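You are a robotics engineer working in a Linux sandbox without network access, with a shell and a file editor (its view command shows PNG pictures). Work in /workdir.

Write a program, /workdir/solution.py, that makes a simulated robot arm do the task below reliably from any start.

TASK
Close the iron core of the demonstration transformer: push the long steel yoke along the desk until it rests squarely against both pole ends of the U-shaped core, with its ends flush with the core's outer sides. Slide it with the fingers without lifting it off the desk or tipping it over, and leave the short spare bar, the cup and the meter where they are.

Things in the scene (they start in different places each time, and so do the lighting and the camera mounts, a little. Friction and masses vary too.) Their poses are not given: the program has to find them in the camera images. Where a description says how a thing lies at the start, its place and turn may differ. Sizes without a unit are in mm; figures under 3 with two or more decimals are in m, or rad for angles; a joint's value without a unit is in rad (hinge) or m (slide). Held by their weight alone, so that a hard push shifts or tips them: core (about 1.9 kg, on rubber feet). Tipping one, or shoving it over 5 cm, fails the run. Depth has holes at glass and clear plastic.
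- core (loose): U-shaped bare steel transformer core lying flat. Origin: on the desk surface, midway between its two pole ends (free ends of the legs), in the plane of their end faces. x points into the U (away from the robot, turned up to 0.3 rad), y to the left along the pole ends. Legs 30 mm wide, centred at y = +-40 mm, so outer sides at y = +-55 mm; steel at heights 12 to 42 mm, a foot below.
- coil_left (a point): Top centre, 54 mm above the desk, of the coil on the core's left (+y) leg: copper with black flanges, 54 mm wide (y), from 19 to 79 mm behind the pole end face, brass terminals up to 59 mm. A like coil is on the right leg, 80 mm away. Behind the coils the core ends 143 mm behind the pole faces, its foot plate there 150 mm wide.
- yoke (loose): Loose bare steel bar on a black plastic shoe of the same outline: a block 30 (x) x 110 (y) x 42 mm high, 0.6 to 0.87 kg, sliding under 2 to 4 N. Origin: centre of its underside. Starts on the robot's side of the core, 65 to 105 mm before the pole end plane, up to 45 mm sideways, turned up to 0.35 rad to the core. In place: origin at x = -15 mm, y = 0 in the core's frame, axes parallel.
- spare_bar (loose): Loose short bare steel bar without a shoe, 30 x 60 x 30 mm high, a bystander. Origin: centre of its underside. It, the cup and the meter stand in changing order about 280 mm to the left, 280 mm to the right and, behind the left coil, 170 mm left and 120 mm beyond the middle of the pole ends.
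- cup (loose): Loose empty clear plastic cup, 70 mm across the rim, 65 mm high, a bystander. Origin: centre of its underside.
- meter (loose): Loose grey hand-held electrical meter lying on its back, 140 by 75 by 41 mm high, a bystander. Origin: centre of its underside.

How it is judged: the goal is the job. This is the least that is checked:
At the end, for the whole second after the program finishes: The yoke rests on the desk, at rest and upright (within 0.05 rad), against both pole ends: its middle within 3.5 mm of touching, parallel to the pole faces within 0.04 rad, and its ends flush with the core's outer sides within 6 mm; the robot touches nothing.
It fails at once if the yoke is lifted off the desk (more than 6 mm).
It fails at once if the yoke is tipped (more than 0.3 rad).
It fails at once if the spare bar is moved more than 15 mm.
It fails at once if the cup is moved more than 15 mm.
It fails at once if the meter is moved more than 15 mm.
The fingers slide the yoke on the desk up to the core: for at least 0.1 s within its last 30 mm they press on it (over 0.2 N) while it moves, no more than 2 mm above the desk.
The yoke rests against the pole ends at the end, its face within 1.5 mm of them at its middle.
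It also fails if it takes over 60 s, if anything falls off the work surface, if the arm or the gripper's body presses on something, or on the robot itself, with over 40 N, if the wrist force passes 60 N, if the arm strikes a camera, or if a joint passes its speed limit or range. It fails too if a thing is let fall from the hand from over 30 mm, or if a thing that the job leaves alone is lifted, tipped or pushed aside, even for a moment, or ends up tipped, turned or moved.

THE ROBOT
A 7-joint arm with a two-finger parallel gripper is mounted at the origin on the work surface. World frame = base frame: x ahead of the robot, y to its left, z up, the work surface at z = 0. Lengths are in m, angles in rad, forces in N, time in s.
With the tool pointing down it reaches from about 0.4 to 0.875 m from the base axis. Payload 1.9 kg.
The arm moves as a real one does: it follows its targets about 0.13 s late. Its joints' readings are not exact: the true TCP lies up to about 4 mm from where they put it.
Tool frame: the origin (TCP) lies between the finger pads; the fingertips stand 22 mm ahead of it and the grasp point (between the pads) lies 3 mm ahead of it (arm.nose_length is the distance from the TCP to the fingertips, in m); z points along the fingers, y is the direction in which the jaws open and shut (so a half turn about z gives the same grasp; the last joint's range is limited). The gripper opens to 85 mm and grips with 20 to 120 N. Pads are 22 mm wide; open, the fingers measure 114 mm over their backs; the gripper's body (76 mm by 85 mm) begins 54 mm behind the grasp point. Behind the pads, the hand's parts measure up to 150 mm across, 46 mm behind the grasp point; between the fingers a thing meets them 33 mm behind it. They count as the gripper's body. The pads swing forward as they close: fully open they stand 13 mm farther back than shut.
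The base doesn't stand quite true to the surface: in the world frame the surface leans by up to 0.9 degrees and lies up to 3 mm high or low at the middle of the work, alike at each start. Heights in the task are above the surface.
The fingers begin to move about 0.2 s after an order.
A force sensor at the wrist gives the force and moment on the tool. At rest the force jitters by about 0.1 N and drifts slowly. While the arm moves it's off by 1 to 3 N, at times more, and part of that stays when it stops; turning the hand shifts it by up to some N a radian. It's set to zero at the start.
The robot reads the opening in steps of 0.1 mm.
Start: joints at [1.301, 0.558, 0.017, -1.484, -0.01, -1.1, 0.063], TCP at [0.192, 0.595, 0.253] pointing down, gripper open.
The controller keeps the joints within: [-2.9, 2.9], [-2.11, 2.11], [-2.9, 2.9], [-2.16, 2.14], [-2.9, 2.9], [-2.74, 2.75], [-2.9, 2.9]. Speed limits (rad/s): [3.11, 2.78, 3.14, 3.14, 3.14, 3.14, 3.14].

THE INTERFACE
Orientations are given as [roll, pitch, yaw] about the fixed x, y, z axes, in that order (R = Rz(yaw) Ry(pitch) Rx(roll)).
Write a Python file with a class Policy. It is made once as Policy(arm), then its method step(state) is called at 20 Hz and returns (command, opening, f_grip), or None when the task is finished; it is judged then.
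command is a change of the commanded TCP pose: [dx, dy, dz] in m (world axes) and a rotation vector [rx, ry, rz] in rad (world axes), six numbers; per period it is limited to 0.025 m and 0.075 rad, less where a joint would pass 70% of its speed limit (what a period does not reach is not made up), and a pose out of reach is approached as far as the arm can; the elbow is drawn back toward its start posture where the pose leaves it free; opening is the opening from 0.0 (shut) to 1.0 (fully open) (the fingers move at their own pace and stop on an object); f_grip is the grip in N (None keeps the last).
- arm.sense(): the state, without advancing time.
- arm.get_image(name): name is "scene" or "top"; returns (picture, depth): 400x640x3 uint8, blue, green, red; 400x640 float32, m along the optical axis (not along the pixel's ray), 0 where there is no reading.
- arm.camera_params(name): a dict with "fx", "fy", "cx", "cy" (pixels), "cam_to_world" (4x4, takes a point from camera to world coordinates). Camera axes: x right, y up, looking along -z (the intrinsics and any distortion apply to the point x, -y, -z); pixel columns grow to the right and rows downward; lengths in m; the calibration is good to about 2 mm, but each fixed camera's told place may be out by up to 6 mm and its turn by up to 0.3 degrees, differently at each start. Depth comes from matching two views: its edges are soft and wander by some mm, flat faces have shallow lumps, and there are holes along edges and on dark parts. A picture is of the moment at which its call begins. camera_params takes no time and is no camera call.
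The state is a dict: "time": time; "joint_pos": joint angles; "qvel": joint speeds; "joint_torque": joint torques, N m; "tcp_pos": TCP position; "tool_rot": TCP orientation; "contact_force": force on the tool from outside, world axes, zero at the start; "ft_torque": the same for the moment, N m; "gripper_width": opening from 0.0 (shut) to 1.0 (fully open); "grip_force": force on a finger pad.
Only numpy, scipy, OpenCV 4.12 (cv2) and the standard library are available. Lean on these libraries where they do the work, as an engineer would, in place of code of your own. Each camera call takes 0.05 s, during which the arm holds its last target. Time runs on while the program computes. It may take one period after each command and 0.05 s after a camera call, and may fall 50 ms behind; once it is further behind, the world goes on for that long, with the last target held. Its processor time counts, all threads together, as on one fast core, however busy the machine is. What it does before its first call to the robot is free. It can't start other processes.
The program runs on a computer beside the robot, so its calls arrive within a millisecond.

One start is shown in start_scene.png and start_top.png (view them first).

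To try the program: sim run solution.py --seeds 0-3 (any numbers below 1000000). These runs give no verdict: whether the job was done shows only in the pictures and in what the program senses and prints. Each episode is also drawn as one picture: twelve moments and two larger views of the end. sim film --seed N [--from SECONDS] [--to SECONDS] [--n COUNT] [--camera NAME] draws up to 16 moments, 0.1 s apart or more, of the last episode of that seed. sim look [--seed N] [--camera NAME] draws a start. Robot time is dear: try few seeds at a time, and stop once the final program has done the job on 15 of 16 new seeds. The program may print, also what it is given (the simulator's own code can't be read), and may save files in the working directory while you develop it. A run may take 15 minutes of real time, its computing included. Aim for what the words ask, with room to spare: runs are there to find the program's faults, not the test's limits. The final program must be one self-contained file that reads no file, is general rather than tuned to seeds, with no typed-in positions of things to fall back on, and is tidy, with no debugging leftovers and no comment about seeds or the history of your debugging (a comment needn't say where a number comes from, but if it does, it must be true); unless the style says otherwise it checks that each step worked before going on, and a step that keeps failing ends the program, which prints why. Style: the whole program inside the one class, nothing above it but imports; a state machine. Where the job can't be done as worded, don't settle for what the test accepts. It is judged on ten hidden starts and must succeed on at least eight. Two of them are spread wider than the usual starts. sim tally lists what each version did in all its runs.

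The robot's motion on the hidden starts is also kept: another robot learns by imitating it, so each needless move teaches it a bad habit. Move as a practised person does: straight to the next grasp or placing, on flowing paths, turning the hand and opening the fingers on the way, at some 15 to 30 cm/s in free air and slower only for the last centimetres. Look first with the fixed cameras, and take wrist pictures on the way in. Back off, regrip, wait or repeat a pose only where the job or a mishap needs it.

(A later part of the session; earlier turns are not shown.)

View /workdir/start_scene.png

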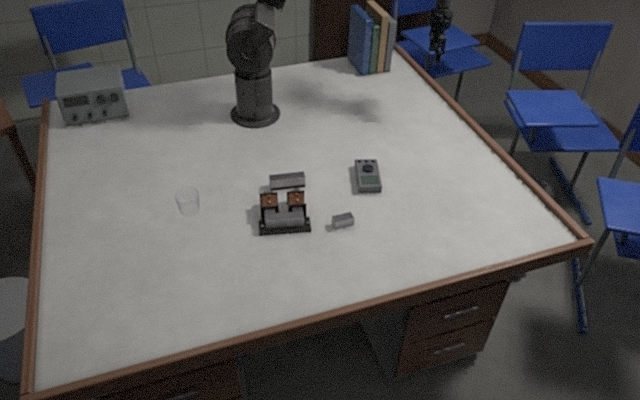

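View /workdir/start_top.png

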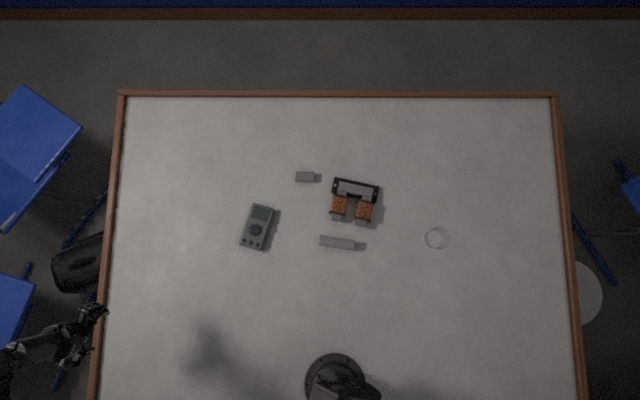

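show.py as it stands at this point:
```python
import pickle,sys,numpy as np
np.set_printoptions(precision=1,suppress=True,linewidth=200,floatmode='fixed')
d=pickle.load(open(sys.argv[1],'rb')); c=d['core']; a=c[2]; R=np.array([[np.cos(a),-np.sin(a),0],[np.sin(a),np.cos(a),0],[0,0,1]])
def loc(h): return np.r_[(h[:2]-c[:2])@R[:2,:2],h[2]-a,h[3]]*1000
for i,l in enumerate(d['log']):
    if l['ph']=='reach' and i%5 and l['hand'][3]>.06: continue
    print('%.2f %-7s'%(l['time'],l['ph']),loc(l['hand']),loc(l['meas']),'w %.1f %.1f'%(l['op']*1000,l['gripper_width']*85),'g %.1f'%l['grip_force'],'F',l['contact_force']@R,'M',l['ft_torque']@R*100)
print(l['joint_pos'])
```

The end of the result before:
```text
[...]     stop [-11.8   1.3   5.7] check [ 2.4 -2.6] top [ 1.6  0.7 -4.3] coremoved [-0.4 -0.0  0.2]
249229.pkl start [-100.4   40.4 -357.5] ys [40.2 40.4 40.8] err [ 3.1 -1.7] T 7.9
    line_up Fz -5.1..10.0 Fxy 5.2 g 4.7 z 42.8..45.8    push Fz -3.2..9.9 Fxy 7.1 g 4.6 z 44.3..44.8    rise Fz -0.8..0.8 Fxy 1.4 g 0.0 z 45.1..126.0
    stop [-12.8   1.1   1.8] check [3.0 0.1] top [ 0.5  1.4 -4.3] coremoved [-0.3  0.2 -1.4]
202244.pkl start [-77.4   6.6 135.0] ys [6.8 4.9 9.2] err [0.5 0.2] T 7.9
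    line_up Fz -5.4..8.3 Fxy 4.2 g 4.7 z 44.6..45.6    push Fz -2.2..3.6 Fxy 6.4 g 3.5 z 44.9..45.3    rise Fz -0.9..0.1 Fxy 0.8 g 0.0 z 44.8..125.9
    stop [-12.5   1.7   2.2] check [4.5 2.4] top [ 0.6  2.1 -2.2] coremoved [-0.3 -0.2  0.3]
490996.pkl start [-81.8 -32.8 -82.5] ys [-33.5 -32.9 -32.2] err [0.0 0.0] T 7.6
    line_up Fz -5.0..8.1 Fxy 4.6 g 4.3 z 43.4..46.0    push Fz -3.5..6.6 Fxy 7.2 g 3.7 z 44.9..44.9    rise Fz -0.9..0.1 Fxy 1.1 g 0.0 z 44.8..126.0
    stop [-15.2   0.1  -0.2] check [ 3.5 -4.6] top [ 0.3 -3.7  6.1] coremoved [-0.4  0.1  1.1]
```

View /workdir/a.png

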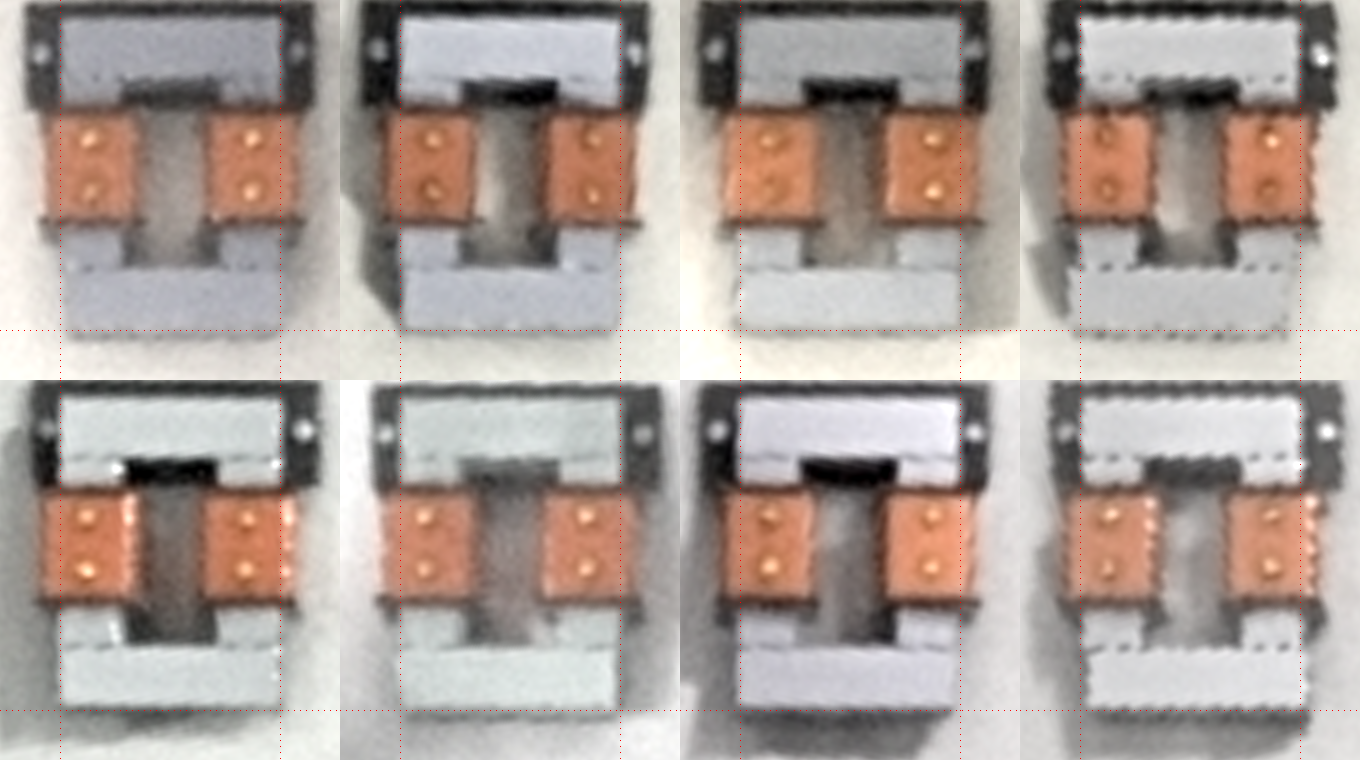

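```bash
cd /workdir; for k in 579134 490996; do python3 show.py data/r*$k.pkl | grep -e pinch -e line_up | tail -n +9| cut -c1-140; echo; done; for k in 579134 623573 824933; do python3 show.py data/r*$k.pkl | grep -e let_go -e rise | head -16|cut -c1-140; echo; done;  for k in 004392 445305 461911; do python3 show.py data/r*$k.pkl | grep -e pinch | tail -7|cut -c1-140; echo; done
```

```text
3.82 pinch   [ -99.4   36.7 -249.4   45.0] [ -99.0   37.1 -249.4   46.6] w 31.0 46.1 g 0.0 F [-0.2 -0.0  0.1] M [1.2 0.4 0.4]
3.87 pinch   [ -99.4   36.7 -249.4   45.0] [ -99.0   37.2 -249.4   46.6] w 29.8 43.2 g 0.0 F [-0.1 -0.1  0.0] M [ 0.4 -0.5 -0.7]
3.92 pinch   [ -99.4   36.7 -249.4   45.0] [ -99.0   37.2 -249.4   46.5] w 29.8 40.2 g 0.0 F [-0.1  0.0  0.2] M [ 0.5 -0.7  0.4]
3.97 pinch   [ -99.4   36.7 -249.4   45.0] [ -99.1   37.2 -249.3   46.4] w 29.8 37.1 g 0.0 F [-0.1 -0.0  0.2] M [-0.5 -1.6  0.3]
4.02 pinch   [ -99.4   36.7 -249.4   45.0] [ -99.0   37.1 -249.3   46.2] w 29.8 34.2 g 0.8 F [ 1.2 -1.0  1.5] M [-12.7 -26.8   1.3]
4.07 pinch   [ -99.4   36.7 -249.4   45.0] [ -98.9   37.2 -249.3   46.1] w 29.8 31.2 g 0.3 F [-0.1  0.1  0.2] M [-1.2 -6.9  0.3]
4.12 pinch   [ -99.4   36.7 -249.4   45.0] [ -98.8   37.2 -249.5   46.0] w 29.8 29.9 g 2.1 F [0.1 0.4 4.0] M [15.0 -6.0 -2.1]
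4.17 line_up [ -99.0   36.2 -246.3   44.1] [ -98.8   37.1 -249.6   46.0] w 29.8 29.8 g 2.7 F [-0.8  2.2  4.7] M [45.1 12.9 -3.7]
4.22 line_up [ -97.8   34.8 -237.2   44.1] [ -98.8   37.1 -249.5   46.0] w 29.8 29.8 g 2.6 F [-0.6  1.9  4.2] M [38.7  9.0 -2.1]
4.27 line_up [ -96.0   32.7 -223.2   44.1] [ -98.8   37.1 -248.3   46.0] w 29.8 29.8 g 3.0 F [-1.0  1.7  6.1] M [34.0 19.0 -6.5]
4.32 line_up [ -94.0   30.6 -208.7   44.4] [ -98.8   36.9 -245.0   45.7] w 29.8 29.8 g 3.6 F [-1.4  2.0  6.8] M [43.0 27.8 -6.6]
4.37 line_up [ -92.1   28.5 -194.4   44.8] [ -98.5   36.3 -239.4   45.3] w 29.8 29.8 g 2.3 F [-1.0  2.3  4.2] M [41.4 25.4 -3.6]
4.42 line_up [ -90.0   26.4 -180.3   45.1] [ -97.8   35.3 -232.4   44.9] w 29.8 29.8 g 1.5 F [-1.4  2.1  2.3] M [37.4 27.3 -0.8]
4.47 line_up [ -87.9   24.3 -166.5   45.3] [ -96.4   33.2 -220.2   44.7] w 29.8 29.8 g 1.5 F [-1.4  2.6  2.2] M [41.8 19.5  0.5]
4.52 line_up [ -85.8   22.3 -152.8   45.4] [ -94.5   30.5 -205.3   44.5] w 29.8 29.8 g 1.6 F [-1.2  2.3  2.3] M [37.9 18.8 -0.1]
4.57 line_up [ -83.6   20.3 -139.4   45.5] [ -92.7   27.7 -191.0   44.4] w 29.8 29.8 g 1.7 F [-1.3  1.9  2.4] M [38.8 19.4 -0.1]
4.62 line_up [ -81.3   18.3 -126.2   45.7] [ -90.9   25.0 -176.9   44.2] w 29.8 29.8 g 1.7 F [-1.0  2.0  2.2] M [41.3 10.2  0.9]
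4.67 line_up [ -79.0   16.4 -113.4   45.8] [ -89.6   22.1 -162.8   44.1] w 29.8 29.8 g 1.5 F [-0.6  2.2  2.1] M [38.1  5.9 -0.2]
4.72 line_up [ -76.6   14.5 -100.9   46.0] [ -88.6   19.3 -148.9   43.9] w 29.8 29.8 g 2.2 F [-0.6  2.3  3.8] M [44.0  6.9 -0.9]
4.77 line_up [-74.2  12.7 -88.8  45.9] [ -87.1   16.9 -135.2   43.9] w 29.8 29.8 g 2.1 F [-2.3  0.9 -2.6] M [12.7 19.1  1.3]
4.82 line_up [-71.7  11.0 -77.1  45.4] [ -84.3   15.1 -121.8   44.3] w 29.8 29.8 g 1.5 F [-1.5  0.3 -2.9] M [ 6.3 15.9  0.9]
4.87 line_up [-69.0   9.3 -65.9  44.9] [ -81.0   13.7 -108.8   44.8] w 29.8 29.8 g 1.4 F [-0.9  0.2 -2.3] M [ 5.3 15.8  1.9]
4.92 line_up [-66.3   7.7 -55.3  44.3] [-77.6  12.3 -96.2  45.4] w 29.8 29.8 g 1.4 F [-1.3  0.3 -2.7] M [ 5.0 14.8  1.4]
4.97 line_up [-63.6   6.2 -45.3  43.6] [-74.2  11.1 -84.1  46.0] w 29.8 29.8 g 1.5 F [-0.7 -0.3 -2.8] M [ 6.6 16.4  1.9]
5.02 line_up [-60.7   4.9 -36.0  43.0] [-70.8   9.8 -72.4  46.5] w 29.8 29.8 g 1.9 F [-0.6 -0.5 -3.5] M [ 6.9 13.2  0.5]
5.07 line_up [-57.7   3.6 -27.6  42.9] [-67.6   8.5 -61.4  46.5] w 29.8 29.8 g 2.8 F [-2.3  0.6  1.6] M [17.1 34.5  0.5]
5.12 line_up [-54.7   2.5 -20.0  43.2] [-64.7   7.2 -51.0  46.2] w 29.8 29.8 g 3.4 F [-3.4  1.4  6.7] M [27.7 59.6  3.1]
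5.17 line_up [-51.5   1.5 -13.6  43.7] [-61.7   6.0 -41.2  45.7] w 29.8 29.8 g 3.5 F [-2.6  1.6  6.7] M [30.6 58.5  2.1]
5.22 line_up [-48.3   0.7  -8.2  44.2] [-58.9   4.7 -32.4  45.2] w 29.8 29.8 g 3.4 F [-2.8  1.6  5.8] M [31.3 56.3  2.7]
5.27 line_up [-45.0   0.1  -4.1  44.3] [-56.0   3.4 -24.6  45.0] w 29.8 29.8 g 3.3 F [-2.4  1.3  6.3] M [30.8 56.9  2.1]
5.32 line_up [-41.7  -0.3  -1.5  44.0] [-53.0   2.3 -17.8  45.1] w 29.8 29.8 g 2.2 F [-1.3  0.2 -4.5] M [ 2.6 15.4  1.1]
5.37 line_up [-39.0  -0.5  -0.3  43.5] [-49.8   1.3 -12.2  45.2] w 29.8 29.8 g 2.2 F [-0.8  0.2 -4.0] M [ 1.6 14.1  1.7]
5.42 line_up [-37.0  -0.5   0.0  43.2] [-46.5   0.6  -7.9  45.3] w 33.0 29.8 g 2.2 F [-0.8 -0.0 -4.0] M [ 0.2 12.0  0.7]

3.91 pinch   [-81.8 -32.8 -82.5  45.0] [-81.5 -32.3 -82.5  46.5] w 31.0 46.1 g 0.0 F [-0.3  0.0  0.2] M [ 0.1 -0.9  0.7]
3.96 pinch   [-81.8 -32.8 -82.5  45.0] [-81.5 -32.3 -82.5  46.4] w 29.8 43.2 g 0.0 F [-0.4  0.0  0.3] M [-0.3 -0.9  1.4]
4.01 pinch   [-81.8 -32.8 -82.5  45.0] [-81.5 -32.3 -82.5  46.4] w 29.8 40.2 g 0.0 F [-0.4  0.0  0.3] M [-0.3 -0.3  1.6]
4.06 pinch   [-81.8 -32.8 -82.5  45.0] [-81.5 -32.3 -82.5  46.4] w 29.8 37.1 g 0.0 F [-0.4  0.1  0.3] M [-0.5 -1.4  0.8]
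4.11 pinch   [-81.8 -32.8 -82.5  45.0] [-81.5 -32.3 -82.5  46.4] w 29.8 34.2 g 0.0 F [-0.4  0.1  0.3] M [-0.5  0.2 -0.0]
4.16 pinch   [-81.8 -32.8 -82.5  45.0] [-81.8 -32.4 -82.5  46.2] w 29.8 31.2 g 0.0 F [-1.2 -1.2 -0.2] M [-6.7  7.1  2.2]
4.21 pinch   [-81.8 -32.8 -82.5  45.0] [-81.8 -32.4 -82.5  46.0] w 29.8 29.9 g 3.7 F [-2.5  1.7  6.9] M [35.4 45.1 -4.3]
4.26 line_up [-81.4 -32.2 -81.1  44.1] [-81.9 -32.4 -82.5  46.0] w 29.8 29.9 g 4.1 F [-1.9  1.6  7.8] M [32.1 37.0 -6.5]
4.31 line_up [-80.3 -30.6 -77.0  44.1] [-81.9 -32.4 -82.5  46.0] w 29.8 29.9 g 4.1 F [-1.8  1.4  7.4] M [25.7 33.8 -5.9]
4.36 line_up [-78.6 -28.1 -70.6  44.1] [-81.9 -32.4 -82.5  46.0] w 29.8 29.9 g 4.1 F [-1.5  1.3  8.2] M [26.6 24.6 -6.9]
4.41 line_up [-76.7 -25.4 -64.0  44.5] [-81.9 -32.4 -82.4  45.6] w 29.8 29.9 g 4.3 F [ 4.0 -1.2  8.6] M [-12.1 -70.8  -7.3]
4.46 line_up [-74.7 -22.9 -57.5  45.2] [-82.4 -32.1 -81.7  44.8] w 29.8 29.9 g 2.4 F [ 2.4 -1.0  4.7] M [-14.6 -48.3  -3.4]
4.51 line_up [-72.7 -20.3 -51.2  46.1] [-82.9 -31.5 -80.7  43.8] w 29.8 29.8 g 1.6 F [-0.3 -2.4  2.0] M [-37.4  -1.4  -0.4]
4.56 line_up [-70.6 -17.9 -45.0  46.5] [-82.6 -30.1 -79.1  43.4] w 29.8 29.8 g 2.4 F [-2.3 -3.8  1.7] M [-64.1  26.9   2.4]
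4.61 line_up [-68.4 -15.5 -39.0  46.0] [-80.4 -27.9 -73.2  43.7] w 29.8 29.8 g 1.9 F [-2.3 -1.1 -3.3] M [-16.0  26.0  -0.4]
4.66 line_up [-66.1 -13.2 -33.1  45.2] [-76.7 -25.1 -65.7  44.6] w 29.8 29.8 g 1.6 F [-0.8 -0.6 -2.9] M [-14.2  14.4  -0.9]
4.71 line_up [-63.7 -10.9 -27.6  44.4] [-73.1 -22.3 -58.5  45.4] w 29.8 29.8 g 1.5 F [-0.5 -0.5 -2.5] M [-18.2  13.5  -0.8]
4.76 line_up [-61.2  -8.8 -22.3  43.9] [-70.0 -19.4 -51.0  45.8] w 29.8 29.8 g 1.9 F [-0.1 -0.5 -3.4] M [-17.1  11.8  -0.1]
4.81 line_up [-58.6  -6.9 -17.3  43.9] [-67.4 -16.5 -43.6  45.8] w 29.8 29.8 g 3.1 F [-1.5 -2.0  5.4] M [-39.8  35.8  -3.3]
4.86 line_up [-55.9  -5.1 -12.8  44.2] [-64.9 -13.9 -36.3  45.5] w 29.8 29.8 g 3.3 F [-1.3 -2.0  5.2] M [-43.8  41.4  -0.1]
4.91 line_up [-53.0  -3.5  -8.8  44.5] [-62.3 -11.4 -29.7  45.1] w 29.8 29.8 g 3.5 F [-1.2 -2.5  5.7] M [-45.3  42.6  -1.5]
4.96 line_up [-50.0  -2.2  -5.4  44.8] [-59.9  -9.0 -23.9  44.8] w 29.8 29.8 g 3.5 F [-1.5 -2.6  6.1] M [-42.6  42.9  -0.3]
5.01 line_up [-46.8  -1.1  -2.8  44.8] [-57.4  -6.8 -18.4  44.7] w 29.8 29.8 g 3.3 F [-1.7 -2.2  4.8] M [-41.2  37.4   0.1]
5.06 line_up [-43.7  -0.4  -1.0  44.8] [-54.9  -4.4 -13.0  44.8] w 29.8 29.8 g 2.6 F [-0.7 -1.1 -2.6] M [-17.3  18.6   0.7]
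5.11 line_up [-41.0  -0.1  -0.2  44.4] [-52.3  -1.9  -7.4  44.8] w 29.8 29.8 g 2.4 F [-0.6 -0.9 -4.4] M [-10.1  11.7   0.5]
5.16 line_up [-39.0  -0.0   0.0  44.1] [-49.7   0.4  -2.0  44.9] w 33.0 29.8 g 2.4 F [-0.6 -0.4 -4.6] M [-9.2 14.2 -0.2]

7.17 let_go  [-10.8   0.8   3.7  44.6] [-8.3  0.8  4.1 44.6] w 36.5 33.1 g 3.3 F [-6.4  0.2  6.5] M [  7.2 127.7   7.3]
7.22 let_go  [-10.8   0.8   3.7  44.6] [-8.3  0.8  4.2 44.6] w 36.5 33.1 g 3.0 F [-6.1  0.3  5.6] M [  9.1 118.3   6.2]
7.27 let_go  [-10.8   0.8   3.7  44.6] [-8.3  0.8  4.4 44.6] w 36.5 33.1 g 3.0 F [-6.0  0.5  5.6] M [ 11.6 116.8   6.8]
7.32 let_go  [-10.8   0.8   3.7  44.6] [-8.3  0.8  4.6 44.6] w 36.5 33.1 g 2.9 F [-6.0  0.5  5.7] M [ 13.0 117.3   5.2]
7.37 let_go  [-10.8   0.8   3.7  44.6] [-8.2  0.9  4.6 44.6] w 36.5 36.3 g 0.0 F [ 0.6  0.5 -0.1] M [ 1.8 -4.5 -0.4]
7.42 rise    [-10.8   0.8   3.7  45.3] [-8.0  0.7  4.3 44.6] w 36.5 36.4 g 0.0 F [-0.5 -0.1 -0.2] M [-0.9  2.7 -1.4]
7.47 rise    [-10.8   0.8   3.7  47.4] [-7.6  0.2  4.5 44.7] w 36.5 36.4 g 1.7 F [-1.8  3.2 -0.5] M [58.9 30.4  9.9]
7.52 rise    [-10.8   0.8   3.7  50.9] [-7.5  0.1  4.9 44.7] w 36.5 36.4 g 2.1 F [-2.0  4.1 -1.0] M [73.4 35.0 11.8]
7.57 rise    [-10.8   0.8   3.7  55.9] [-7.6  0.4  3.8 45.0] w 36.5 36.4 g 0.4 F [-0.5  0.8 -1.2] M [14.9  7.4  2.4]
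7.62 rise    [-10.8   0.8   3.7  62.2] [-7.1  0.5  3.3 46.5] w 36.5 36.6 g 0.1 F [-0.1  0.0 -0.8] M [ 2.4 -0.4 -0.1]
7.67 rise    [-10.8   0.8   3.7  70.0] [-7.3  0.4  3.2 49.4] w 36.5 36.6 g 0.5 F [ 0.5  1.3 -1.3] M [15.3 -2.6  1.8]
7.72 rise    [-10.8   0.8   3.7  78.7] [-8.5  0.2  3.4 53.9] w 36.5 36.6 g 0.0 F [-0.1  0.2 -0.4] M [-2.3  0.4  0.8]
7.77 rise    [-10.8   0.8   3.7  86.8] [-9.7  0.1  4.0 59.8] w 36.5 36.6 g 0.0 F [ 0.4 -0.8 -0.1] M [-1.2 -1.1 -0.4]
7.82 rise    [-10.8   0.8   3.7  94.3] [-11.1  -0.1   4.6  66.9] w 36.5 36.6 g 0.0 F [ 0.3 -0.0  0.3] M [-0.4 -1.3 -0.3]
7.87 rise    [-10.8   0.8   3.7 101.0] [-12.6  -0.3   5.2  74.8] w 36.5 36.6 g 0.0 F [-0.1 -0.6  0.0] M [-0.3 -0.7  0.5]
7.92 rise    [-10.8   0.8   3.7 107.0] [-14.2  -0.7   5.0  82.6] w 36.5 36.6 g 0.0 F [-0.4 -0.3 -0.5] M [-0.4 -0.9 -0.2]

7.07 let_go  [-21.3  -1.9   0.4  45.0] [-18.8  -1.9   0.8  45.0] w 36.5 33.1 g 3.8 F [-7.6 -4.3  4.9] M [-88.6 148.1  15.2]
7.12 let_go  [-21.3  -1.9   0.4  45.0] [-18.7  -1.9   1.6  45.0] w 36.5 33.1 g 4.4 F [-8.7 -4.7  5.9] M [-92.5 169.8  17.3]
7.17 let_go  [-21.3  -1.9   0.4  45.0] [-18.7  -1.9   2.2  45.0] w 36.5 33.1 g 4.7 F [-9.5 -4.7  6.7] M [-92.5 184.2  17.5]
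7.22 let_go  [-21.3  -1.9   0.4  45.0] [-18.7  -1.9   2.9  45.0] w 36.5 33.1 g 5.2 F [-10.4  -5.2   7.8] M [-98.0 204.9  17.5]
7.27 let_go  [-21.3  -1.9   0.4  45.0] [-18.1  -1.1   3.8  44.9] w 36.5 36.3 g 0.0 F [ 0.7  0.4 -0.4] M [-4.1 -5.8 -1.5]
7.32 rise    [-21.3  -1.9   0.4  45.7] [-17.5  -0.3   4.5  44.7] w 36.5 36.4 g 0.0 F [-0.1  1.1 -0.3] M [ 2.7  0.6 -1.1]
7.37 rise    [-21.3  -1.9   0.4  47.9] [-17.1   0.1   5.1  44.6] w 36.5 36.6 g 1.7 F [-3.3 -2.5  0.9] M [-55.8  64.4   8.1]
7.42 rise    [-21.3  -1.9   0.4  51.4] [-17.4   0.3   4.1  44.7] w 36.5 36.6 g 0.0 F [ 0.3  0.9 -0.3] M [ 1.9 -3.2 -1.1]
7.47 rise    [-21.3  -1.9   0.4  56.3] [-18.0   0.2   4.4  45.4] w 36.5 36.6 g 0.0 F [-0.1  0.8 -0.6] M [-0.3 -0.4  0.6]
7.52 rise    [-21.3  -1.9   0.4  62.7] [-17.9  -0.1   4.8  47.2] w 36.5 36.6 g 0.0 F [-0.6  0.4 -1.0] M [-0.7  3.3 -0.5]
7.57 rise    [-21.3  -1.9   0.4  70.5] [-17.8  -0.1   4.7  50.2] w 36.5 36.6 g 0.0 F [ 0.0  0.7 -0.8] M [-3.1 -1.7 -0.4]
7.62 rise    [-21.3  -1.9   0.4  79.2] [-18.6   0.3   4.7  54.6] w 36.5 36.6 g 0.0 F [-0.3  0.9 -0.7] M [-0.6 -0.7 -1.2]
7.67 rise    [-21.3  -1.9   0.4  87.3] [-19.6   0.9   4.7  60.3] w 36.5 36.6 g 0.0 F [-0.1  0.6 -0.5] M [-1.3 -0.3 -0.7]
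7.72 rise    [-21.3  -1.9   0.4  94.7] [-20.7   1.5   4.7  67.1] w 36.5 36.6 g 0.0 F [ 0.3  0.8 -0.3] M [-1.2 -0.5 -0.8]
7.77 rise    [-21.3  -1.9   0.4 101.4] [-22.0   2.1   4.5  74.7] w 36.5 36.6 g 0.0 F [ 0.3  1.4 -0.2] M [ 1.3 -1.2 -1.3]
7.82 rise    [-21.3  -1.9   0.4 107.4] [-23.5   2.0   3.4  82.4] w 36.5 36.6 g 0.0 F [ 0.6  1.2 -0.8] M [ 0.3 -0.6 -0.7]

6.83 let_go  [-16.3   1.8   3.6  43.9] [-13.8   1.8   3.9  43.9] w 36.5 33.1 g 3.8 F [-7.4 -0.8  7.5] M [ -4.2 149.8  10.3]
6.88 let_go  [-16.3   1.8   3.6  43.9] [-13.8   1.8   4.2  43.9] w 36.5 33.1 g 3.6 F [-7.0 -0.6  7.2] M [ -0.6 142.0  10.1]
6.92 let_go  [-16.3   1.8   3.6  43.9] [-13.8   1.8   4.4  43.9] w 36.5 33.1 g 3.5 F [-7.0 -0.5  6.9] M [ -0.6 140.6   7.5]
6.97 let_go  [-16.3   1.8   3.6  43.9] [-13.8   1.8   4.6  43.9] w 36.5 33.1 g 3.5 F [-7.0 -0.4  6.9] M [  3.9 140.5   8.3]
7.03 let_go  [-16.3   1.8   3.6  43.9] [-13.5   1.9   4.6  43.9] w 36.5 36.3 g 0.0 F [ 0.7  0.0 -0.0] M [-0.7 -4.7  0.8]
7.08 rise    [-16.3   1.8   3.6  44.6] [-13.2   1.9   4.6  43.9] w 36.5 36.4 g 0.0 F [-0.4 -0.6 -0.3] M [-3.8 -0.0  1.9]
7.12 rise    [-16.3   1.8   3.6  46.7] [-12.9   2.0   5.2  43.9] w 36.5 36.6 g 0.0 F [-0.1 -0.3 -0.1] M [-1.3  0.5  1.9]
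7.17 rise    [-16.3   1.8   3.6  50.3] [-12.8   1.7   5.1  44.0] w 36.5 36.6 g 0.0 F [-0.4 -0.5 -0.1] M [-3.7  0.7  1.0]
7.22 rise    [-16.3   1.8   3.6  55.2] [-12.6   1.4   5.0  44.5] w 36.5 36.6 g 0.0 F [-0.2 -0.7 -0.5] M [-3.8  0.8  1.6]
7.28 rise    [-16.3   1.8   3.6  61.6] [-12.2   1.5   5.2  46.0] w 36.5 36.6 g 1.2 F [-1.9 -1.1 -2.6] M [-10.6  36.6   4.4]
7.33 rise    [-16.3   1.8   3.6  69.3] [-12.8   1.8   4.2  48.8] w 36.5 36.6 g 0.0 F [-0.1 -0.2 -0.3] M [-1.8  1.1  1.4]
7.38 rise    [-16.3   1.8   3.6  78.0] [-13.9   1.7   4.7  53.3] w 36.5 36.6 g 0.0 F [ 0.4 -0.3 -0.7] M [-1.8 -2.3  1.5]
7.42 rise    [-16.3   1.8   3.6  86.2] [-15.2   1.6   5.3  59.1] w 36.5 36.6 g 0.0 F [ 0.0 -0.7 -0.1] M [-1.4  0.0  0.5]
7.47 rise    [-16.3   1.8   3.6  93.6] [-16.7   1.3   5.9  66.3] w 36.5 36.6 g 0.0 F [ 0.5 -0.3 -0.4] M [-0.4  0.3  0.8]
7.53 rise    [-16.3   1.8   3.6 100.3] [-18.3   1.0   5.4  74.1] w 36.5 36.6 g 0.0 F [-0.4 -0.5  0.2] M [-2.0  0.3  1.2]
7.58 rise    [-16.3   1.8   3.6 106.3] [-20.0   0.6   4.5  81.8] w 36.5 36.6 g 0.0 F [-0.2 -0.6 -0.2] M [-3.1  0.3  0.8]

4.27 pinch   [-83.4 -33.2 242.9  45.0] [-83.1 -32.8 242.9  46.5] w 31.0 46.1 g 0.0 F [ 0.1 -0.4 -0.1] M [ 0.4  1.8 -1.5]
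4.32 pinch   [-83.4 -33.2 242.9  45.0] [-83.1 -32.7 242.9  46.5] w 29.8 43.2 g 0.0 F [ 0.1 -0.3  0.1] M [-0.3 -1.5 -0.9]
4.37 pinch   [-83.4 -33.2 242.9  45.0] [-83.2 -32.7 242.9  46.3] w 29.8 40.2 g 0.0 F [ 0.1 -0.5 -0.2] M [-0.7 -0.2 -1.2]
4.42 pinch   [-83.4 -33.2 242.9  45.0] [-83.4 -32.7 242.9  46.0] w 29.8 37.1 g 0.0 F [ 1.0 -0.4  0.0] M [ 2.0 -6.0 -2.4]
4.47 pinch   [-83.4 -33.2 242.9  45.0] [-83.6 -32.7 242.6  45.8] w 29.8 34.2 g 0.0 F [-0.3 -0.8 -0.1] M [ 0.6  0.9 -2.3]
4.52 pinch   [-83.4 -33.2 242.9  45.0] [-83.6 -32.7 243.0  45.7] w 29.8 31.2 g 0.0 F [ 1.2 -0.4  0.3] M [  3.3 -10.4  -2.8]
4.57 pinch   [-83.4 -33.2 242.9  45.0] [-83.6 -32.7 243.0  45.6] w 29.8 29.9 g 3.1 F [ 0.6 -1.2  3.5] M [ -5.5 -16.2  -1.8]

4.27 pinch   [ -71.5   -8.9 -111.0   45.0] [ -71.0   -8.5 -111.0   46.5] w 31.0 46.1 g 0.0 F [ 1.2 -0.5 -0.2] M [-0.1  1.2  1.7]
4.32 pinch   [ -71.5   -8.9 -111.0   45.0] [ -71.1   -8.5 -111.0   46.3] w 29.8 43.2 g 0.0 F [ 1.3 -0.6 -0.1] M [-0.9 -0.5  0.8]
4.37 pinch   [ -71.5   -8.9 -111.0   45.0] [ -71.2   -8.4 -111.0   46.1] w 29.8 40.2 g 0.0 F [ 1.2 -0.4 -0.1] M [-0.8 -0.1  1.1]
4.42 pinch   [ -71.5   -8.9 -111.0   45.0] [ -71.4   -8.3 -111.0   45.9] w 29.8 37.1 g 0.0 F [ 1.3 -0.5  0.0] M [-0.5  0.4  2.4]
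4.47 pinch   [ -71.5   -8.9 -111.0   45.0] [ -71.5   -8.2 -111.0   45.7] w 29.8 34.2 g 0.0 F [ 1.1 -0.6  0.0] M [0.3 1.0 1.3]
4.52 pinch   [ -71.5   -8.9 -111.0   45.0] [ -71.5   -8.2 -110.9   45.6] w 29.8 31.2 g 0.8 F [ 1.2 -0.8  1.8] M [ 2.2 20.1  2.9]
4.57 pinch   [ -71.5   -8.9 -111.0   45.0] [ -71.5   -8.2 -110.6   45.6] w 29.8 30.0 g 9.0 F [ 1.3 -0.9  5.5] M [-3.2  9.6  7.1]

4.17 pinch   [ -79.9  -10.5 -224.9   45.0] [ -80.0   -9.5 -227.4   46.1] w 31.0 46.1 g 0.0 F [-0.2  0.2  0.1] M [ 2.2 -0.1  0.5]
4.22 pinch   [ -79.9  -10.5 -224.9   45.0] [ -80.1   -9.5 -228.1   46.0] w 29.8 43.2 g 0.0 F [-0.0  0.4  0.1] M [0.8 0.5 0.1]
4.27 pinch   [ -79.9  -10.5 -224.9   45.0] [ -80.2   -9.4 -228.7   45.9] w 29.8 40.2 g 0.0 F [-0.1  0.4 -0.1] M [0.3 1.1 0.3]
4.32 pinch   [ -79.9  -10.5 -224.9   45.0] [ -80.2   -9.3 -229.3   45.9] w 29.8 37.1 g 0.0 F [-0.1  0.3 -0.1] M [ 0.3 -0.7 -0.2]
4.37 pinch   [ -79.9  -10.5 -224.9   45.0] [ -80.1   -9.6 -228.0   45.8] w 29.8 34.2 g 0.0 F [-0.1  0.3 -0.1] M [-0.3 -0.7  1.2]
4.42 pinch   [ -79.9  -10.5 -224.9   45.0] [ -79.7   -9.8 -226.9   45.8] w 29.8 31.2 g 0.5 F [0.8 0.6 0.6] M [ -3.1 -18.9  -0.7]
4.47 pinch   [ -79.9  -10.5 -224.9   45.0] [ -79.6   -9.9 -226.9   45.9] w 29.8 29.9 g 1.8 F [0.4 1.0 2.6] M [ 12.9 -10.2  -2.3]
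```

```bash
cd /workdir; python3 show.py data/r*004392.pkl | grep -e push -e let_go | tail -22| cut -c1-140; python3 - <<'E'
import pickle,glob,numpy as np
np.set_printoptions(precision=1,suppress=True,linewidth=200,formatter={'float':'{:7.1f}'.format})
for k in('579134','490996'):
    L=pickle.load(open(glob.glob('data/r*%s.pkl'%k)[0],'rb'))['log']; i=[l['ph'] for l in L].index('line_up'); q0=L[i]['joint_pos']; print(q0*1000)
    for l in L[i-40:i+24:2]: print(l['ph'].ljust(8),(l['joint_pos']-q0)*1000,'z %.1f'%(l['meas'][3]*1000),l['joint_torque'][[1,3]])
E
```

```text
5.82 push    [-32.0   0.0   0.0  43.3] [-38.8   1.6  -2.7  44.3] w 33.0 29.8 g 5.0 F [-2.4 -1.5  3.3] M [-20.2  55.7   0.2]
5.87 push    [-30.2   0.0   0.0  43.3] [-36.8   2.2  -4.3  44.4] w 33.0 32.8 g 1.6 F [-2.8 -0.9 -1.5] M [-12.5  56.3   1.8]
5.92 push    [-28.5   0.0   0.0  43.3] [-35.5   2.2  -5.8  44.4] w 33.0 33.0 g 0.6 F [-1.7  1.5 -0.9] M [21.0 27.5 -0.7]
5.97 push    [-26.7   0.0   0.0  43.2] [-33.6   1.4  -4.4  44.5] w 33.0 33.0 g 0.8 F [-1.8  0.5 -1.1] M [ 5.3 25.9  0.7]
6.02 push    [-25.0   0.0   0.0  43.2] [-31.6   1.1  -3.3  44.5] w 33.0 33.0 g 0.8 F [-1.8  0.1 -0.5] M [ 1.4 29.2  0.2]
6.07 push    [-23.2   0.0   0.0  43.2] [-29.8   1.1  -2.5  44.5] w 33.0 33.0 g 1.1 F [-2.6 -0.0  2.1] M [ 1.9 46.0 -0.9]
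6.12 push    [-21.5   0.0   0.0  43.3] [-27.9   1.0  -2.0  44.4] w 33.0 33.0 g 1.1 F [-2.5 -0.2  1.8] M [ 1.5 46.9 -0.4]
6.17 push    [-19.9   0.0   0.0  43.3] [-26.0   0.9  -1.7  44.4] w 33.0 33.0 g 1.1 F [-2.2 -0.3  2.1] M [ 4.8 45.2  0.0]
6.22 push    [-18.6  -0.0   0.0  43.3] [-24.1   0.7  -1.6  44.4] w 33.0 33.0 g 1.1 F [-2.6 -0.1  2.1] M [ 5.0 45.5 -1.6]
6.27 push    [-17.6  -0.0   0.0  43.3] [-22.3   0.5  -1.5  44.4] w 33.0 33.0 g 1.1 F [-2.3 -0.2  1.8] M [ 4.9 44.1 -0.0]
6.32 push    [-16.8  -0.0   0.0  43.3] [-20.6   0.4  -1.4  44.3] w 33.0 33.0 g 1.1 F [-1.8 -0.0  1.5] M [ 4.9 42.3 -1.3]
6.37 push    [-16.1  -0.0   0.0  43.4] [-19.2   0.2  -1.4  44.3] w 33.0 33.0 g 1.1 F [-2.2  0.1  1.7] M [ 4.2 40.8 -1.8]
6.42 push    [-15.6  -0.0   0.0  43.4] [-18.1   0.2  -1.3  44.2] w 33.0 33.0 g 1.1 F [-2.2  0.0  1.8] M [ 2.6 42.6 -0.8]
6.47 push    [-15.2  -0.0   0.0  43.5] [-17.3   0.0  -1.0  44.2] w 33.0 33.0 g 1.5 F [-3.2 -0.5  2.6] M [-6.2 60.0  2.8]
6.52 push    [-14.8  -0.0   0.0  43.5] [-16.8  -0.1  -0.9  44.2] w 33.0 33.0 g 2.7 F [-5.0 -0.6  3.6] M [ -3.7 101.4   4.8]
6.57 push    [-14.4  -0.0   0.0  43.5] [-16.8  -0.1  -1.0  44.2] w 33.0 33.1 g 3.5 F [-7.0 -0.4  5.1] M [ -1.2 133.0   8.3]
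6.62 push    [-19.2  -0.1  -0.8  44.2] [-16.7  -0.1  -0.8  44.2] w 36.5 33.1 g 4.1 F [-8.3 -0.6  5.7] M [ -2.7 156.7   9.8]
6.67 let_go  [-19.2  -0.1  -0.8  44.2] [-16.7  -0.1  -0.8  44.1] w 36.5 33.1 g 4.4 F [-8.9 -0.6  6.8] M [ -0.5 170.1  10.8]
6.72 let_go  [-19.2  -0.1  -0.8  44.2] [-16.7  -0.0  -0.7  44.1] w 36.5 33.1 g 5.1 F [-10.2  -2.6   9.1] M [-33.3 198.9  15.3]
6.77 let_go  [-19.2  -0.1  -0.8  44.2] [-16.7  -0.1  -1.1  44.1] w 36.5 33.1 g 5.4 F [-10.8  -2.4   9.5] M [-30.4 211.0  15.5]
6.82 let_go  [-19.2  -0.1  -0.8  44.2] [-16.6  -0.0  -1.2  44.1] w 36.5 33.1 g 4.9 F [-9.7 -2.7  9.2] M [-37.6 191.1  13.7]
6.87 let_go  [-19.2  -0.1  -0.8  44.2] [-15.5   0.5  -1.4  44.1] w 36.5 36.3 g 0.0 F [0.5 0.0 0.4] M [ 2.0 -6.0 -0.5]
[  310.0   679.1  -101.5 -2011.5   176.0  -463.5  -958.9]
reach    [  373.5  -256.2   -34.0   135.2   -78.9  -378.4   361.7] z 204.1 [   -9.8    -2.7]
reach    [  324.3  -252.7   -39.8   117.9   -72.6  -355.9   311.4] z 198.0 [   -3.7    -3.1]
reach    [  273.9  -243.2   -44.0   101.6   -65.8  -331.1   260.6] z 189.3 [   -6.6    -3.2]
reach    [  222.6  -229.1   -46.5    86.2   -58.6  -303.1   209.8] z 178.6 [   -5.7    -3.6]
reach    [  171.2  -210.4   -46.9    71.4   -50.8  -270.5   160.1] z 166.0 [   -3.7    -4.0]
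reach    [  122.5  -186.5   -46.9    57.0   -42.7  -233.4   114.5] z 151.1 [   -5.8    -4.2]
reach    [   81.1  -158.5   -46.7    43.6   -34.7  -193.1    76.8] z 134.7 [   -9.9    -4.4]
reach    [   49.4  -128.2   -41.0    31.4   -27.0  -151.8    48.5] z 117.1 [  -16.0    -4.5]
reach    [   28.0   -98.0   -32.6    21.2   -19.9  -112.6    29.2] z 99.9 [  -23.1    -4.7]
reach    [   14.8   -70.6   -25.0    13.3   -13.8   -78.1    16.9] z 84.5 [  -28.5    -5.0]
reach    [    7.1   -47.1   -17.8     7.7    -8.8   -49.7     9.4] z 71.6 [  -26.3    -5.3]
reach    [    3.3   -26.8   -10.1     3.9    -4.8   -27.9     4.8] z 60.5 [  -33.6    -5.6]
reach    [    1.4   -11.8    -4.7     1.5    -2.2   -13.1     2.0] z 52.3 [  -39.2    -5.7]
pinch    [    0.5    -3.6    -1.9     0.3    -0.8    -5.1     0.6] z 48.0 [  -38.8    -5.9]
pinch    [    0.2    -1.2    -0.9    -0.0    -0.2    -2.2     0.1] z 46.7 [  -32.3    -6.1]
pinch    [    0.2    -1.1    -0.5    -0.0    -0.1    -1.4    -0.0] z 46.6 [  -28.6    -6.3]
pinch    [    0.2    -1.1    -0.3    -0.0    -0.0    -1.2    -0.0] z 46.6 [  -26.1    -6.4]
pinch    [    0.2    -1.1    -0.1    -0.0    -0.0    -1.2    -0.0] z 46.6 [  -23.4    -6.4]
pinch    [    0.2    -0.8    -0.0    -0.0    -0.0    -1.2    -0.0] z 46.4 [  -25.9    -6.5]
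pinch    [    0.2    -0.1     0.0    -0.0    -0.0    -0.1    -0.0] z 46.1 [  -27.3    -6.7]
line_up  [    0.0     0.0     0.0     0.0     0.0     0.0     0.0] z 46.0 [  -26.1    -6.8]
line_up  [   -0.3     0.0     0.3    -0.0    -0.0    -0.0    -1.4] z 46.0 [  -20.8    -7.1]
line_up  [   -6.5     0.8     4.1    -0.0     0.0    -0.0   -13.5] z 45.3 [  -26.9    -6.0]
line_up  [  -20.7     0.9    11.2    -0.0    -5.2    -0.0   -36.7] z 44.7 [  -34.2    -2.3]
line_up  [  -38.6     0.9    18.9    -0.0   -21.0    -0.0   -63.6] z 44.4 [  -42.7     4.6]
line_up  [  -56.8     0.9    26.8    -0.0   -35.3    -2.0   -91.0] z 44.1 [  -48.6    15.6]
line_up  [  -74.2     1.0    34.6     1.3   -48.3    -7.0  -118.1] z 43.9 [  -52.4    23.8]
line_up  [  -91.0     1.0    41.9     8.3   -60.5   -11.2  -144.3] z 44.8 [  -48.9    23.0]
line_up  [ -107.1     1.0    49.1    16.7   -71.4   -14.6  -169.5] z 46.0 [  -29.5    22.8]
line_up  [ -122.4     2.3    55.8    25.2   -81.3   -17.7  -193.2] z 46.5 [  -19.0    23.0]
line_up  [ -136.6     7.1    61.9    35.0   -90.0   -22.4  -214.7] z 45.7 [  -24.7    22.5]
line_up  [ -149.6    12.1    67.0    45.9   -97.7   -29.3  -233.3] z 45.0 [  -29.6    23.3]
[  259.2   707.8   -67.4 -1932.9   127.5  -507.8 -1114.6]
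reach    [  352.8  -264.5   -36.4    92.4   -43.3  -341.2   351.8] z 205.0 [   -9.2    -2.1]
reach    [  302.4  -254.6   -38.8    81.4   -38.9  -321.7   297.5] z 197.3 [  -11.3    -2.2]
reach    [  251.6  -241.6   -39.9    71.5   -34.6  -299.9   243.9] z 188.3 [  -10.2    -2.4]
reach    [  200.6  -225.1   -39.9    62.3   -30.3  -275.0   191.5] z 177.7 [   -8.0    -2.8]
reach    [  150.6  -204.3   -39.9    53.4   -26.0  -245.9   141.5] z 165.1 [   -7.1    -3.3]
reach    [  104.6  -179.0   -39.9    44.5   -21.9  -212.6    97.4] z 150.3 [  -10.1    -3.6]
reach    [   66.6  -150.5   -37.3    35.6   -18.0  -176.1    62.1] z 133.7 [  -14.5    -3.9]
reach    [   38.9  -120.7   -30.9    26.8   -14.1  -138.5    36.8] z 116.0 [  -20.5    -4.1]
reach    [   21.0   -91.7   -24.8    19.0   -10.6  -102.7    20.6] z 99.0 [  -26.7    -4.2]
reach    [   10.6   -65.7   -19.4    12.5    -7.4   -71.1    10.9] z 83.9 [  -28.1    -4.4]
reach    [    5.4   -42.8   -13.4     7.6    -4.5   -44.8     5.5] z 70.6 [  -30.4    -4.7]
reach    [    3.0   -23.4    -7.6     4.2    -2.3   -24.8     2.4] z 59.5 [  -37.7    -4.9]
reach    [    1.8    -9.8    -4.1     2.0    -0.9   -11.1     0.8] z 51.8 [  -41.1    -5.0]
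pinch    [    1.1    -2.7    -2.2     0.9    -0.2    -3.7     0.1] z 47.8 [  -39.9    -5.1]
pinch    [    0.7    -0.7    -1.4     0.6    -0.0    -1.0    -0.1] z 46.6 [  -33.9    -5.4]
pinch    [    0.6    -0.7    -1.0     0.5    -0.0    -0.3    -0.1] z 46.5 [  -31.3    -5.5]
pinch    [    0.4    -0.7    -0.7     0.4    -0.0    -0.1    -0.1] z 46.5 [  -29.4    -5.5]
pinch    [    0.2    -0.7    -0.5     0.3    -0.0    -0.0    -0.1] z 46.4 [  -27.4    -5.5]
pinch    [    0.1    -0.7    -0.3     0.2    -0.0     0.0    -0.1] z 46.4 [  -25.3    -5.5]
pinch    [   -0.0    -0.4    -0.1    -0.1    -0.0    -0.0    -0.1] z 46.2 [  -27.8    -5.0]
line_up  [    0.0     0.0     0.0     0.0     0.0     0.0     0.0] z 46.0 [  -27.7    -5.0]
line_up  [    0.0     0.1    -0.0     0.0    -0.0     0.0     0.0] z 46.0 [  -20.1    -1.9]
line_up  [   -0.0     2.2     1.0     0.0    -0.1     0.1    -0.0] z 44.8 [  -21.7    16.9]
line_up  [   -0.1     6.2     4.1     5.0    -0.1    -5.2    -0.1] z 43.4 [  -30.8    28.8]
line_up  [   -0.0     9.9     8.4    22.8    -8.8   -17.5    -1.5] z 44.6 [  -30.9    25.0]
line_up  [    1.3    14.2    12.3    41.6   -17.5   -27.8    -3.5] z 45.8 [  -23.8    24.3]
line_up  [    3.4    20.9    16.0    58.9   -25.3   -37.2    -5.8] z 45.5 [  -26.3    24.5]
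line_up  [    4.2    28.1    19.9    75.8   -31.9   -46.7    -8.2] z 44.8 [  -31.5    24.7]
line_up  [    4.2    34.1    23.8    92.8   -37.7   -57.3   -10.7] z 44.8 [  -31.4    25.9]
line_up  [    4.2    40.2    27.8   110.4   -43.4   -68.2   -13.1] z 44.9 [  -33.5    25.4]
push     [    1.5    46.0    30.7   126.3   -47.9   -77.7   -15.2] z 44.9 [  -35.2    23.6]
push     [   -4.1    50.4    32.0   137.6   -50.9   -84.3   -16.7] z 44.9 [  -33.1    23.8]
```

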